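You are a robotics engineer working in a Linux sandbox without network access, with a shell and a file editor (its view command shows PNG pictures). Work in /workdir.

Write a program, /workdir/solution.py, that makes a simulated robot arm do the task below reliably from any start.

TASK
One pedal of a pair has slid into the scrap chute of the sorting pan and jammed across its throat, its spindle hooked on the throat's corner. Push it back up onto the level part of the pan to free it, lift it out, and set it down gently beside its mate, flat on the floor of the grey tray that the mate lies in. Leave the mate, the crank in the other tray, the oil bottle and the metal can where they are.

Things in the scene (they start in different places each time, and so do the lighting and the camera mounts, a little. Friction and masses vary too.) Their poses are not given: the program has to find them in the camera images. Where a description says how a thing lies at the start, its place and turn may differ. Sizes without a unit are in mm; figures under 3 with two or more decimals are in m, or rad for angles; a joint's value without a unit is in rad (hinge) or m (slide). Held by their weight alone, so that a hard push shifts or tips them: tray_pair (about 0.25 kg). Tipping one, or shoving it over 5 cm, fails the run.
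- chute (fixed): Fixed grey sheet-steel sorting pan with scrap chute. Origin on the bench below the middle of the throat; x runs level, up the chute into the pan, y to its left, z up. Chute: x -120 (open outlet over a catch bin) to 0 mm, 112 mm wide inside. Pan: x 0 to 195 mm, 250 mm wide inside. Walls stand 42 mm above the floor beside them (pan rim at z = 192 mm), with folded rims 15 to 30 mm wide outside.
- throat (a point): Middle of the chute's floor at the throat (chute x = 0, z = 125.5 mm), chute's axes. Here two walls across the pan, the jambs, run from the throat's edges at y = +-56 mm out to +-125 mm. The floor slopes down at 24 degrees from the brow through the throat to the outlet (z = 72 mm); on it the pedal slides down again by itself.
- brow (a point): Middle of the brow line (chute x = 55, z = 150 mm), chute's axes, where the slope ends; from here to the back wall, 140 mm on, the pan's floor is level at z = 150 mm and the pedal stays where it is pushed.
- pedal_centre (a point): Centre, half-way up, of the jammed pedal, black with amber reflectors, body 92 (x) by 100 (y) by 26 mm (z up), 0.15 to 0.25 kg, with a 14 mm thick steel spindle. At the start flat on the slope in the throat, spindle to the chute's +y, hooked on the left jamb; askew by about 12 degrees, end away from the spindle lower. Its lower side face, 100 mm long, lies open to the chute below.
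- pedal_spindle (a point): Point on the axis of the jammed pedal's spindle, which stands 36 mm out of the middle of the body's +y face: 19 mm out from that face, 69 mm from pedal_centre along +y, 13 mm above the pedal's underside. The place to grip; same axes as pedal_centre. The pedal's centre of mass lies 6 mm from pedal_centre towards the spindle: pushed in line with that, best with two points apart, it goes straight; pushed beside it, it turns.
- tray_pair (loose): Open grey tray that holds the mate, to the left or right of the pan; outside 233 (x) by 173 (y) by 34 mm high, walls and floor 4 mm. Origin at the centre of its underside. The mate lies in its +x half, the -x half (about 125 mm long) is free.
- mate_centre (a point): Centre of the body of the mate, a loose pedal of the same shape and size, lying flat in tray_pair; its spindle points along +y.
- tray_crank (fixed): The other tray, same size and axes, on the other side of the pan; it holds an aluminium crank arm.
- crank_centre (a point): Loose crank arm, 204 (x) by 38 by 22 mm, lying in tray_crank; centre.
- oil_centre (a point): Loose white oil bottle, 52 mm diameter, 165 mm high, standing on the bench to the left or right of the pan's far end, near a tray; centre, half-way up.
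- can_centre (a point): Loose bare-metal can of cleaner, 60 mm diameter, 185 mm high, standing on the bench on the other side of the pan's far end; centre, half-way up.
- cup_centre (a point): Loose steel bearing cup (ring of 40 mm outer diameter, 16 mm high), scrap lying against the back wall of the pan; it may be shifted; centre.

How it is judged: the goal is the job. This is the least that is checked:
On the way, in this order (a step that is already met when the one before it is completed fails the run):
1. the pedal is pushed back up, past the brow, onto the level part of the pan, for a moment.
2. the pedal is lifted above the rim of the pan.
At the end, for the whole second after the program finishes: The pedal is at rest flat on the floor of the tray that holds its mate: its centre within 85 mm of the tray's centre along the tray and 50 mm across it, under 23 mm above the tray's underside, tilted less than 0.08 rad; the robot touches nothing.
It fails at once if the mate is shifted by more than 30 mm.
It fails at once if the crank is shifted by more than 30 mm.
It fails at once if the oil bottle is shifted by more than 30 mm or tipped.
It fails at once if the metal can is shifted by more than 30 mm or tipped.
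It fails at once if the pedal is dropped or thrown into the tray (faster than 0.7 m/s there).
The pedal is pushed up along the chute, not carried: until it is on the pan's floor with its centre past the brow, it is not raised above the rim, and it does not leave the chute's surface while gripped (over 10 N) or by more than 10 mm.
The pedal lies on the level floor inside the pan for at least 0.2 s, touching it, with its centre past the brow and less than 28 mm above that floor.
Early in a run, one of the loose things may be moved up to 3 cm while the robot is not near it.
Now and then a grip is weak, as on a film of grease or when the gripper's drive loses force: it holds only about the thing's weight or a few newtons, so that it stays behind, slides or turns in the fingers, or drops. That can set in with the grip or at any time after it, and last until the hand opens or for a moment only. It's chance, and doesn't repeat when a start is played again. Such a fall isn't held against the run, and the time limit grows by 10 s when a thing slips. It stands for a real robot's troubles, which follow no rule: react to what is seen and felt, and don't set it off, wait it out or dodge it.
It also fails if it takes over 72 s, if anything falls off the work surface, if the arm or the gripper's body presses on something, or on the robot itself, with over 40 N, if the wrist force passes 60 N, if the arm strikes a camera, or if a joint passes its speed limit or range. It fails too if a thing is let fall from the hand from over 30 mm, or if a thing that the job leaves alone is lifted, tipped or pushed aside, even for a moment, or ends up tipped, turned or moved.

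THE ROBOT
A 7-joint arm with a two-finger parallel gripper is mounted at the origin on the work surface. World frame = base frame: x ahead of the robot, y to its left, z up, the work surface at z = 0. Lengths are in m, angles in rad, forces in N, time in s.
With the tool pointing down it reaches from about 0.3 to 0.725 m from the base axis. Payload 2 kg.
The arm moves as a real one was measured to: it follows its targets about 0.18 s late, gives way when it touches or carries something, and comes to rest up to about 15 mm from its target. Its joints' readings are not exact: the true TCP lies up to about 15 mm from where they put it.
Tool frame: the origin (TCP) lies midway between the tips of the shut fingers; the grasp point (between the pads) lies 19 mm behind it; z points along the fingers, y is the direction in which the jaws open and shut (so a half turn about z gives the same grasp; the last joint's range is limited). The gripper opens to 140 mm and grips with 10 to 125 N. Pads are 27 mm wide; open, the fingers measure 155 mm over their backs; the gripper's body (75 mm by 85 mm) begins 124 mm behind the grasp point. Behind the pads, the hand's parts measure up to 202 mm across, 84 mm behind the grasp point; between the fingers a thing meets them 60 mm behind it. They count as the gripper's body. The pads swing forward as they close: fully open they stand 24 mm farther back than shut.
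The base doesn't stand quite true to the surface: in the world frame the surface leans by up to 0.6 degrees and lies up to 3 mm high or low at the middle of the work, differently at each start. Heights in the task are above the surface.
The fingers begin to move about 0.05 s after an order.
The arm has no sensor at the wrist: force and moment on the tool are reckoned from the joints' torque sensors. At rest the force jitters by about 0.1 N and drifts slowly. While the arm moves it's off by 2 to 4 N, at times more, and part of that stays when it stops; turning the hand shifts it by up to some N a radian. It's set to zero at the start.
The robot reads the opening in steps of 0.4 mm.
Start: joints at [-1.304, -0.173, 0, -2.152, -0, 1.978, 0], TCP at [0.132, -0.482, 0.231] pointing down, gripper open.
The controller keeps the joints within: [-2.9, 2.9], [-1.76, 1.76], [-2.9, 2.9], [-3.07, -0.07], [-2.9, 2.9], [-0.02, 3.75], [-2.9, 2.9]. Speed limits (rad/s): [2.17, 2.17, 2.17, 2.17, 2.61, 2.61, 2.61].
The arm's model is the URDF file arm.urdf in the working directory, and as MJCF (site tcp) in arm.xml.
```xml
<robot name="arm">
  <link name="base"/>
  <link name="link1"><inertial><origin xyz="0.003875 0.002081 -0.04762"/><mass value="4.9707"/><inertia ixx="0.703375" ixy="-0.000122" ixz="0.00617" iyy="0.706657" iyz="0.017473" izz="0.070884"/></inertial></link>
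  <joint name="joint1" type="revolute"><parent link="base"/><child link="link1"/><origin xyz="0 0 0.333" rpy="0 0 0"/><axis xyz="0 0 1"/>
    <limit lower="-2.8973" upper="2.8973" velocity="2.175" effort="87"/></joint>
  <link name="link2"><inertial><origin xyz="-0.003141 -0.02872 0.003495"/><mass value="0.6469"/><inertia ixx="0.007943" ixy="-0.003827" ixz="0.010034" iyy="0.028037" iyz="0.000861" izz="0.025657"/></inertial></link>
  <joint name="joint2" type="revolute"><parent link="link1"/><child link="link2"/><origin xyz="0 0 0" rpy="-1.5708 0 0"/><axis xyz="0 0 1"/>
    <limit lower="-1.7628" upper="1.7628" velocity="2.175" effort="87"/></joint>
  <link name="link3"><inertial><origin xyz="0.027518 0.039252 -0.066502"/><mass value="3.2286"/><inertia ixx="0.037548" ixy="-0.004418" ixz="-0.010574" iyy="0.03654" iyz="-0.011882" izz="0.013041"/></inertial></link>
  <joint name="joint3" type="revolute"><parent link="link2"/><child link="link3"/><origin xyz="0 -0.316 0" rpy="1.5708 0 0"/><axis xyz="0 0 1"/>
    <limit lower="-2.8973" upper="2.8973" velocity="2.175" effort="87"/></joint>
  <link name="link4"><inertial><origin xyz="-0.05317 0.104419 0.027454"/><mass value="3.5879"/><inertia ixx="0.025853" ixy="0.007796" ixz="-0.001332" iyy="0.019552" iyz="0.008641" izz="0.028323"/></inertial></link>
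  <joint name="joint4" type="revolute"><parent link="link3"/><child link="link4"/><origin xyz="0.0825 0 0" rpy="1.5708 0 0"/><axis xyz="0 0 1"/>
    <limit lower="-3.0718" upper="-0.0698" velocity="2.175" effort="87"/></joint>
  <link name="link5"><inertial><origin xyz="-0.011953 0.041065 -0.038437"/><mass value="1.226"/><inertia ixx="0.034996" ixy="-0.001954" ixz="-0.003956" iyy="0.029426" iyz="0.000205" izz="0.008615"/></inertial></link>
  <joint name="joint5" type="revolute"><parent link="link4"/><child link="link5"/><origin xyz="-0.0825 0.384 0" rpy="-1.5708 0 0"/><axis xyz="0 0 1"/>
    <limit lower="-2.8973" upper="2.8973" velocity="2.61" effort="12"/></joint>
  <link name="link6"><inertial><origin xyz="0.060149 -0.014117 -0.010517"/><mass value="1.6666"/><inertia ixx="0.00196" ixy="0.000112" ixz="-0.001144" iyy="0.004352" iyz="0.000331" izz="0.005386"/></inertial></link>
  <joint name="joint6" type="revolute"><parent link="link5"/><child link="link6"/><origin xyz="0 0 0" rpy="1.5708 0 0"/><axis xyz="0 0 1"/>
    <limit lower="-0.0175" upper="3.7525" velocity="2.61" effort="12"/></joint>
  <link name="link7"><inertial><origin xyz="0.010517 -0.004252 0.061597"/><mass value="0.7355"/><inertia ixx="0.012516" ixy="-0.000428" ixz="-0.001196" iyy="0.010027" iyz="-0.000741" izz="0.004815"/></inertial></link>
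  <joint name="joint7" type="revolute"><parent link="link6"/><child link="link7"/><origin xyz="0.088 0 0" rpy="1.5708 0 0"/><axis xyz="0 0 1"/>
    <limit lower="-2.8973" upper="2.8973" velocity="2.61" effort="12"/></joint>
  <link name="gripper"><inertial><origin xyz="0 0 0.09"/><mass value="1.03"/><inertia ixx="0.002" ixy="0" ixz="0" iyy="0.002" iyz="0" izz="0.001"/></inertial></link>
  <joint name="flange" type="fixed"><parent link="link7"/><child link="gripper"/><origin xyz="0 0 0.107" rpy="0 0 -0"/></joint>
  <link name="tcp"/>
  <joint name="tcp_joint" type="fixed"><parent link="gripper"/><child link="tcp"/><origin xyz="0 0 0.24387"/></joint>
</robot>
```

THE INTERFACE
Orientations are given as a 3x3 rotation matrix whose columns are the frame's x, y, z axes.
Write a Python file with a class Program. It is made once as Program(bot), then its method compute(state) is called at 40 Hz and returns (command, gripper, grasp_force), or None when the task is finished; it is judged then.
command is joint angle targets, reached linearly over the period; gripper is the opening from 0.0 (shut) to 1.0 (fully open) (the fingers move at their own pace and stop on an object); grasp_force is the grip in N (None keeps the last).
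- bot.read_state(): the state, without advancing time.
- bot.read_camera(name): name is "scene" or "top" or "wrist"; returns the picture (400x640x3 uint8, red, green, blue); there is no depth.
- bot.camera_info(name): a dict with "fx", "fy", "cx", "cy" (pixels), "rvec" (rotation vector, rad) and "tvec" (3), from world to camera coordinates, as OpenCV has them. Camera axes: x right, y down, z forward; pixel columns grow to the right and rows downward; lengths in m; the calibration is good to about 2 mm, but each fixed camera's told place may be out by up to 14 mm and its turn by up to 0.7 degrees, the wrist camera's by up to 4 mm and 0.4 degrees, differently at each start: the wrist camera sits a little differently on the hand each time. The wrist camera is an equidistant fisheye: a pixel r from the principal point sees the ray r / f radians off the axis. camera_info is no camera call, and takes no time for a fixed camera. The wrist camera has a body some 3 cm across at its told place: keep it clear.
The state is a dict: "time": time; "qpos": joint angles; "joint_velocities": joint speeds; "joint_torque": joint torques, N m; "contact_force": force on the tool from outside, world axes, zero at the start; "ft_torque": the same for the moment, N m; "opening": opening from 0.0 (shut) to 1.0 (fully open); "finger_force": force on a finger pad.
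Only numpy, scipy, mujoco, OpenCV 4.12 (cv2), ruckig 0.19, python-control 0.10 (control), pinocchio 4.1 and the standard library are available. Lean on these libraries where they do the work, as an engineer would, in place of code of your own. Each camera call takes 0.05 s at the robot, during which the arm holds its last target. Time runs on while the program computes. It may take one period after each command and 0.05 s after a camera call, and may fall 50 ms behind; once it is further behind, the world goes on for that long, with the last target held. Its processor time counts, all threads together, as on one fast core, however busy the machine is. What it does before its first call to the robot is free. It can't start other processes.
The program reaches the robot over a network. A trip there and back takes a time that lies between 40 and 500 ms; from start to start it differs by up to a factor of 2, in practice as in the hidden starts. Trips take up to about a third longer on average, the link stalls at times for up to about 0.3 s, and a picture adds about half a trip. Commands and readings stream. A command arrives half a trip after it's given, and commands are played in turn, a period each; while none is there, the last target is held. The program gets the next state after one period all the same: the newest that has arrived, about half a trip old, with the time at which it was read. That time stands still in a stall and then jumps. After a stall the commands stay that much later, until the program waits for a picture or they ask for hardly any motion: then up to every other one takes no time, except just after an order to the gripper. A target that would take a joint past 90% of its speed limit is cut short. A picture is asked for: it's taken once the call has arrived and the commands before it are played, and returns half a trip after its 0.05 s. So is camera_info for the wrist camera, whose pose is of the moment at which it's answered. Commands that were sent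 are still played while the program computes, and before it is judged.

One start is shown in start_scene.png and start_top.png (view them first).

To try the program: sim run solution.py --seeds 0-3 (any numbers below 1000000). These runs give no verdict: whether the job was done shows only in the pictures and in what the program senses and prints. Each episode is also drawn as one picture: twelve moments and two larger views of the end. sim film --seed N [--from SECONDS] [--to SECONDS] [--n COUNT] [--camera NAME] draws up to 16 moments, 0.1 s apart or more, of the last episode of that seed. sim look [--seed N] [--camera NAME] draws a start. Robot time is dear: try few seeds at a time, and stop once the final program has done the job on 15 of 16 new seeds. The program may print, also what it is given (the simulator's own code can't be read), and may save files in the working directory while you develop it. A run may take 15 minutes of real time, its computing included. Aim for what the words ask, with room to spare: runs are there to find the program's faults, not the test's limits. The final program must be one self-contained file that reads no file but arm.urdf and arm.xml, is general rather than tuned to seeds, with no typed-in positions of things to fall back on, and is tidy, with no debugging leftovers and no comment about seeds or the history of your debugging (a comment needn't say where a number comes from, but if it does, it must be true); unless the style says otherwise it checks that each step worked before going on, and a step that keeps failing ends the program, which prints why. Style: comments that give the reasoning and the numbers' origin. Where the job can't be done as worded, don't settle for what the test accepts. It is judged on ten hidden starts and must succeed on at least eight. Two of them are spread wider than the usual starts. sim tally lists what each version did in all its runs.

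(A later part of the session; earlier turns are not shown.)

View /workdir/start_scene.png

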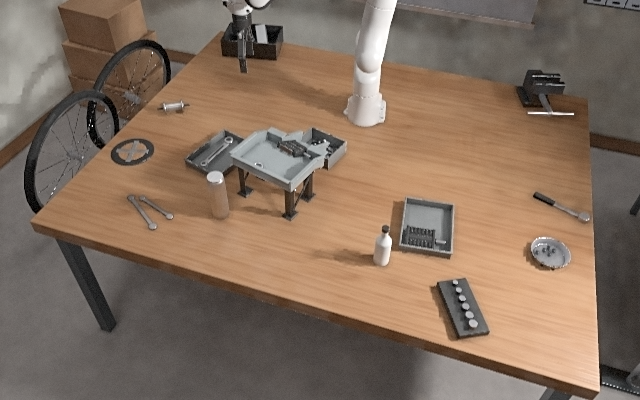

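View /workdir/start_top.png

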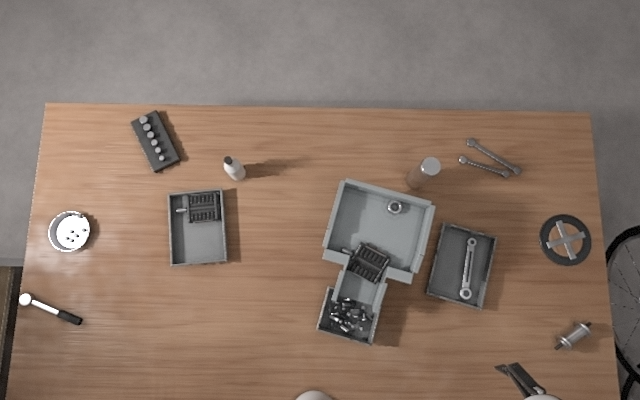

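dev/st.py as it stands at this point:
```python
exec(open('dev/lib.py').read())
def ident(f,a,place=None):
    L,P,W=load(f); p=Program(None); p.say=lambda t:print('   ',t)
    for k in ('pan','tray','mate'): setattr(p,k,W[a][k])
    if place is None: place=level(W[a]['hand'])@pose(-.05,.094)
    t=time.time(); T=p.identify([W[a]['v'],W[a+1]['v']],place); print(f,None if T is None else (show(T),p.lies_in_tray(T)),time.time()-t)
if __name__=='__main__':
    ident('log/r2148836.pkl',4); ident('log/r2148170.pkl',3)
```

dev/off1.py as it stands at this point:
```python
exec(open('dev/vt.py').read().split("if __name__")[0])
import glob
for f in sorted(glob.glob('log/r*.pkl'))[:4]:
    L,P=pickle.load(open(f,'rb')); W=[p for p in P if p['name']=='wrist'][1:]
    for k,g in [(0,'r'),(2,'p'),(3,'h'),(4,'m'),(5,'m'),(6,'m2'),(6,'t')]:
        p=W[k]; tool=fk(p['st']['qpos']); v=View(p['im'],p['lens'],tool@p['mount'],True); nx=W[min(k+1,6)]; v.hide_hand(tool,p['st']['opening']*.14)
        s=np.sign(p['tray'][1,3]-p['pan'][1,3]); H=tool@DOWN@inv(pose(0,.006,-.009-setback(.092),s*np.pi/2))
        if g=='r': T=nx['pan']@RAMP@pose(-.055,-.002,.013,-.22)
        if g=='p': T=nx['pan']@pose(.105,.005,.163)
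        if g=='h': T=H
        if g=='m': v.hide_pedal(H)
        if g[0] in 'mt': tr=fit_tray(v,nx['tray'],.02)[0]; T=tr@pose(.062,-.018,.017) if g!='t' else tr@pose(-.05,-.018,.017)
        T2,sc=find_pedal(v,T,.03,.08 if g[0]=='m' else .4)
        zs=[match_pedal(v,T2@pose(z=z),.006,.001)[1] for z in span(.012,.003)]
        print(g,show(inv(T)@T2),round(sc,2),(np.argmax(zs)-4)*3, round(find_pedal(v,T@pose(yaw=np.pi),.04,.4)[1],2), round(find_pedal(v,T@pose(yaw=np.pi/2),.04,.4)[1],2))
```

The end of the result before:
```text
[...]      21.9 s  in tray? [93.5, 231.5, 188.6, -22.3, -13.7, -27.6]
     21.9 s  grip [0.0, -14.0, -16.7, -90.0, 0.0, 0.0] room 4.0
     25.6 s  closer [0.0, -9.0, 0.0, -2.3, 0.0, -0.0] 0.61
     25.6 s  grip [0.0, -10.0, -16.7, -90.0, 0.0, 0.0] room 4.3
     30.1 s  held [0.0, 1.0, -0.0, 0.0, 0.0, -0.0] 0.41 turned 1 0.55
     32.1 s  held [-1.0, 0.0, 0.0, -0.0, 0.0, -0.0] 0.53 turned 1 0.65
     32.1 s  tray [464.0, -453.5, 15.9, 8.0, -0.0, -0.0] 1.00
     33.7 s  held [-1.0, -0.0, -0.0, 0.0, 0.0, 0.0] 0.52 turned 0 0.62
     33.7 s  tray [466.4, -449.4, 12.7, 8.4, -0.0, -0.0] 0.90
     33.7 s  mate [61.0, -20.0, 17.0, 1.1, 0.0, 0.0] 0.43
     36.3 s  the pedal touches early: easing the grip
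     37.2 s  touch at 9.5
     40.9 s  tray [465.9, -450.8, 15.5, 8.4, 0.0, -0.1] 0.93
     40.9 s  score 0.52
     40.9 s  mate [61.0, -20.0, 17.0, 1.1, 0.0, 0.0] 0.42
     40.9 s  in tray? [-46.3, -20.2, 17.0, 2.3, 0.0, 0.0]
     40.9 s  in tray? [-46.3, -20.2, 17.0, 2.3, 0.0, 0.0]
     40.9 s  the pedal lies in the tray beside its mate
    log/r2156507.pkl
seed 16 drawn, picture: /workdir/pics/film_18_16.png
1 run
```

```bash
cd /workdir; python - <<'E'
import pickle,cv2,numpy as np
R=[]
def g(p): return cv2.resize(((p['im'][40:340,120:520,::-1]/255.)**.75*255).astype('u1'),None,fx=1.2,fy=1.2)
for f,idx in (('2154900',[4,5,6,7]),('2155668',[7,8,11,12]),('2156507',[4,6,9,10])):
    L,P=pickle.load(open(f'log/r{f}.pkl','rb')); W=[p for p in P if p['name']=='wrist']; print(len(W))
    R.append(np.hstack([g(W[min(i,len(W)-1)]) for i in idx]))
cv2.imwrite('m.png',np.vstack(R))
E
```

View /workdir/m.png

```text
9
14
11
```

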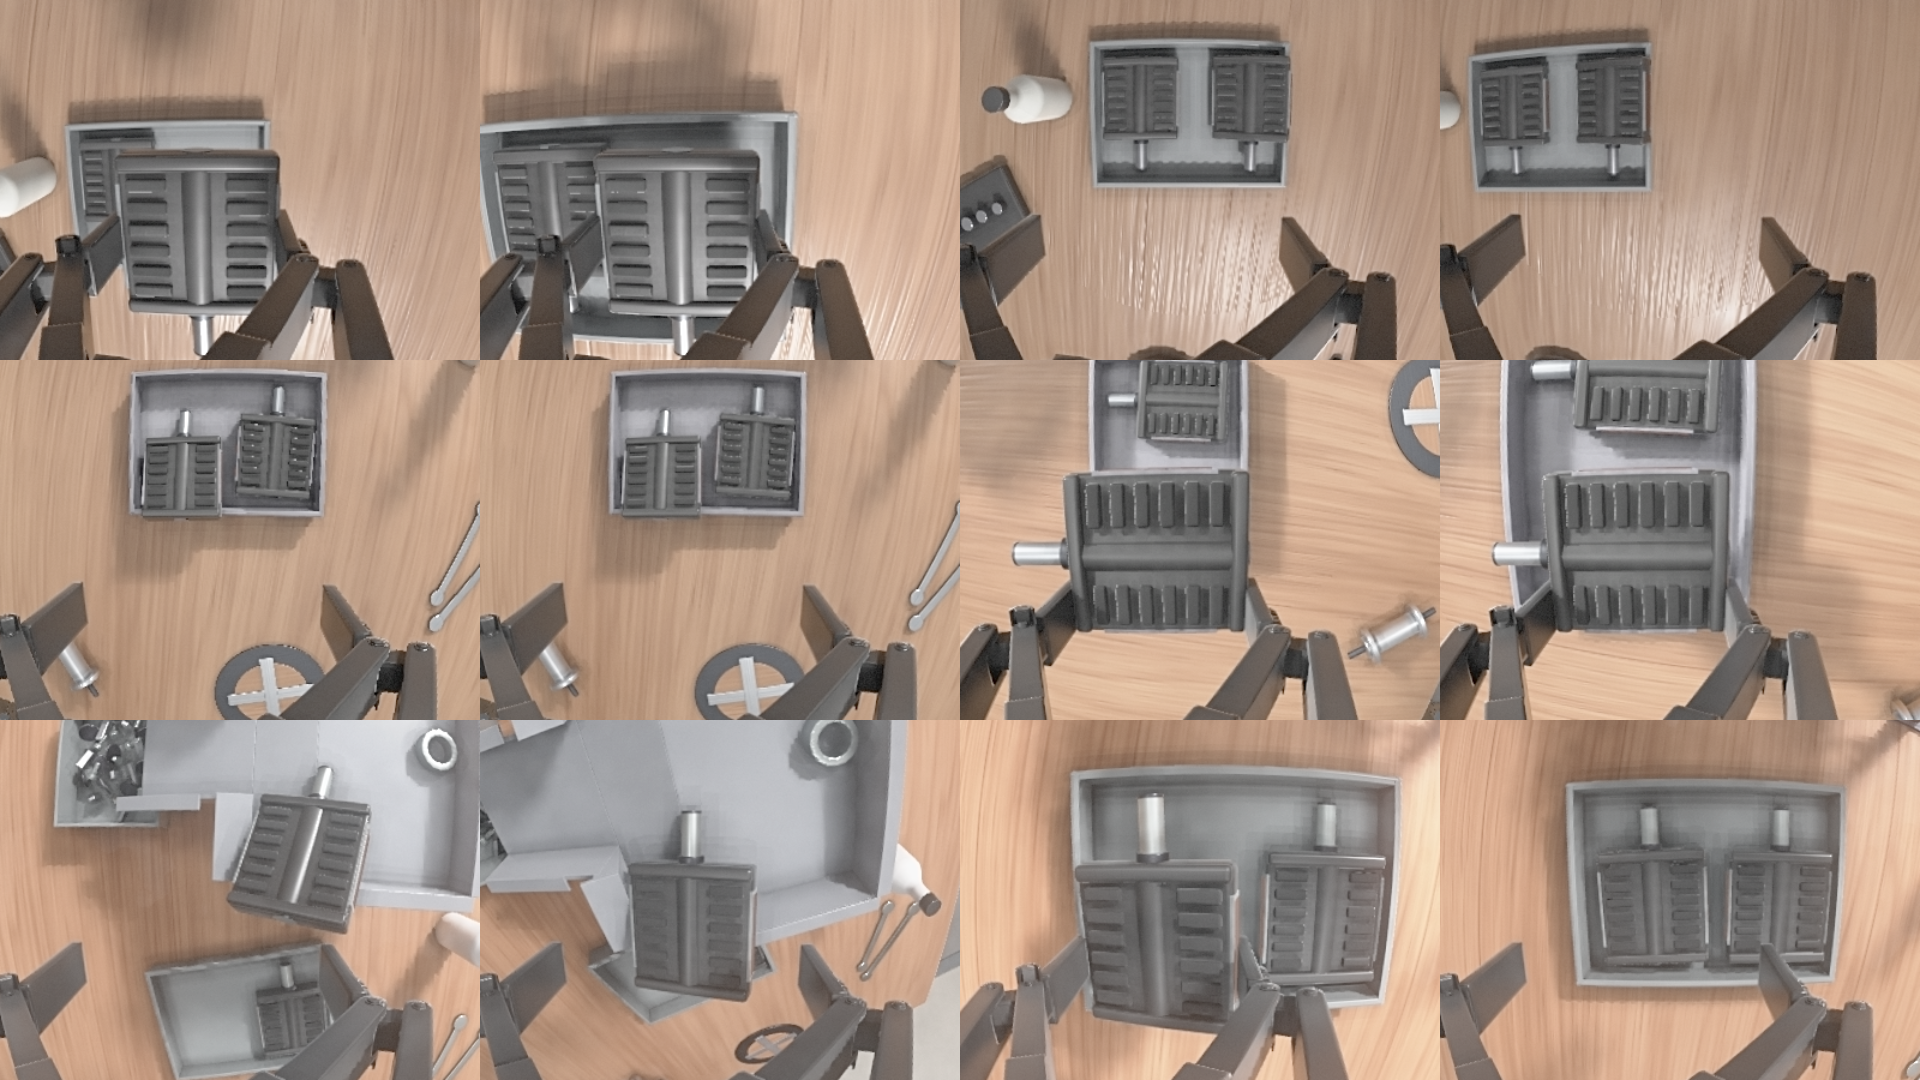

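```bash
cd /workdir; cat > dev/trays.py <<'E'
exec(open('dev/lib.py').read())
O=[]
for f in sorted(glob.glob('log/r*.pkl'))[4:]:
    L,P,W=load(f)
    for k,p in enumerate(W):
        if p['held'] is not None and p['hand'][2,3]<.1 and (k+1==len(W) or W[k+1]['held'] is None):
            v=p['v']; v.hide_pedal(p['hand']@p['held']); T,q=fit_tray(v,p['tray'],0.0 if len(sys.argv)>1 else .015)
            print(f[-11:],'low-high',show(inv(p['tray'])@T)[:4],'low-final',show(inv(P[-1]['tray'])@T)[:4],round(q,2))
            o=cv2.resize(p['im'][...,::-1],None,fx=2,fy=2); o[cv2.resize(v.free,None,fx=2,fy=2)<.5]//=2
            B=T@pose(z=.017)
            for u in v.project(apply(B,along(box_outline(TRAY+[.001,.001,0],eye_in(v,B)),.005)[0])): cv2.circle(o,tuple((u*2+.5).round().astype(int)),1,(0,255,0),-1)
            if f[-11:-4] in('2154900','2147239','2147243','2156507'): O.append(o[150:700,150:1000])
cv2.imwrite('m.png',np.vstack([np.hstack(O[:2]),np.hstack(O[2:4])]))
E
python dev/trays.py
```

View /workdir/m.png

```text
2147232.pkl low-high [2.4, 3.4, -3.0, 0.3] low-final [0.7, 1.2, -1.9, -0.2] 1.0
2147239.pkl low-high [-2.7, 2.7, -1.5, 0.4] low-final [-0.6, 1.2, -1.4, -0.1] 1.0
2147243.pkl low-high [1.4, 4.4, -3.9, 0.6] low-final [0.9, 1.7, -2.6, 0.0] 0.95
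2147244.pkl low-high [-2.0, 3.4, -1.6, 0.2] low-final [-0.4, 1.7, -0.1, 0.1] 0.95
2148170.pkl low-high [1.5, 4.0, -3.9, 0.5] low-final [1.0, 1.8, -2.6, 0.0] 0.96
2152624.pkl low-high [2.0, 3.0, -2.9, 0.4] low-final [0.9, 1.1, -2.3, -0.1] 1.0
2153528.pkl low-high [1.1, 4.7, -3.2, 0.4] low-final [6.5, 5.0, -2.8, 0.1] 0.95
2154900.pkl low-high [-5.9, 2.3, 6.2, 0.4] low-final [-3.6, 3.1, -4.8, 0.4] 1.0
2155668.pkl low-high [2.6, 2.8, -3.9, 0.3] low-final [1.3, 2.5, -1.4, -0.0] 0.96
2155668.pkl low-high [-15.0, 3.2, -3.3, -0.2] low-final [-17.4, 0.7, -0.9, 0.2] 0.93
2156507.pkl low-high [2.9, 3.7, -3.1, 0.4] low-final [0.7, 1.3, -2.8, 0.0] 0.9
```

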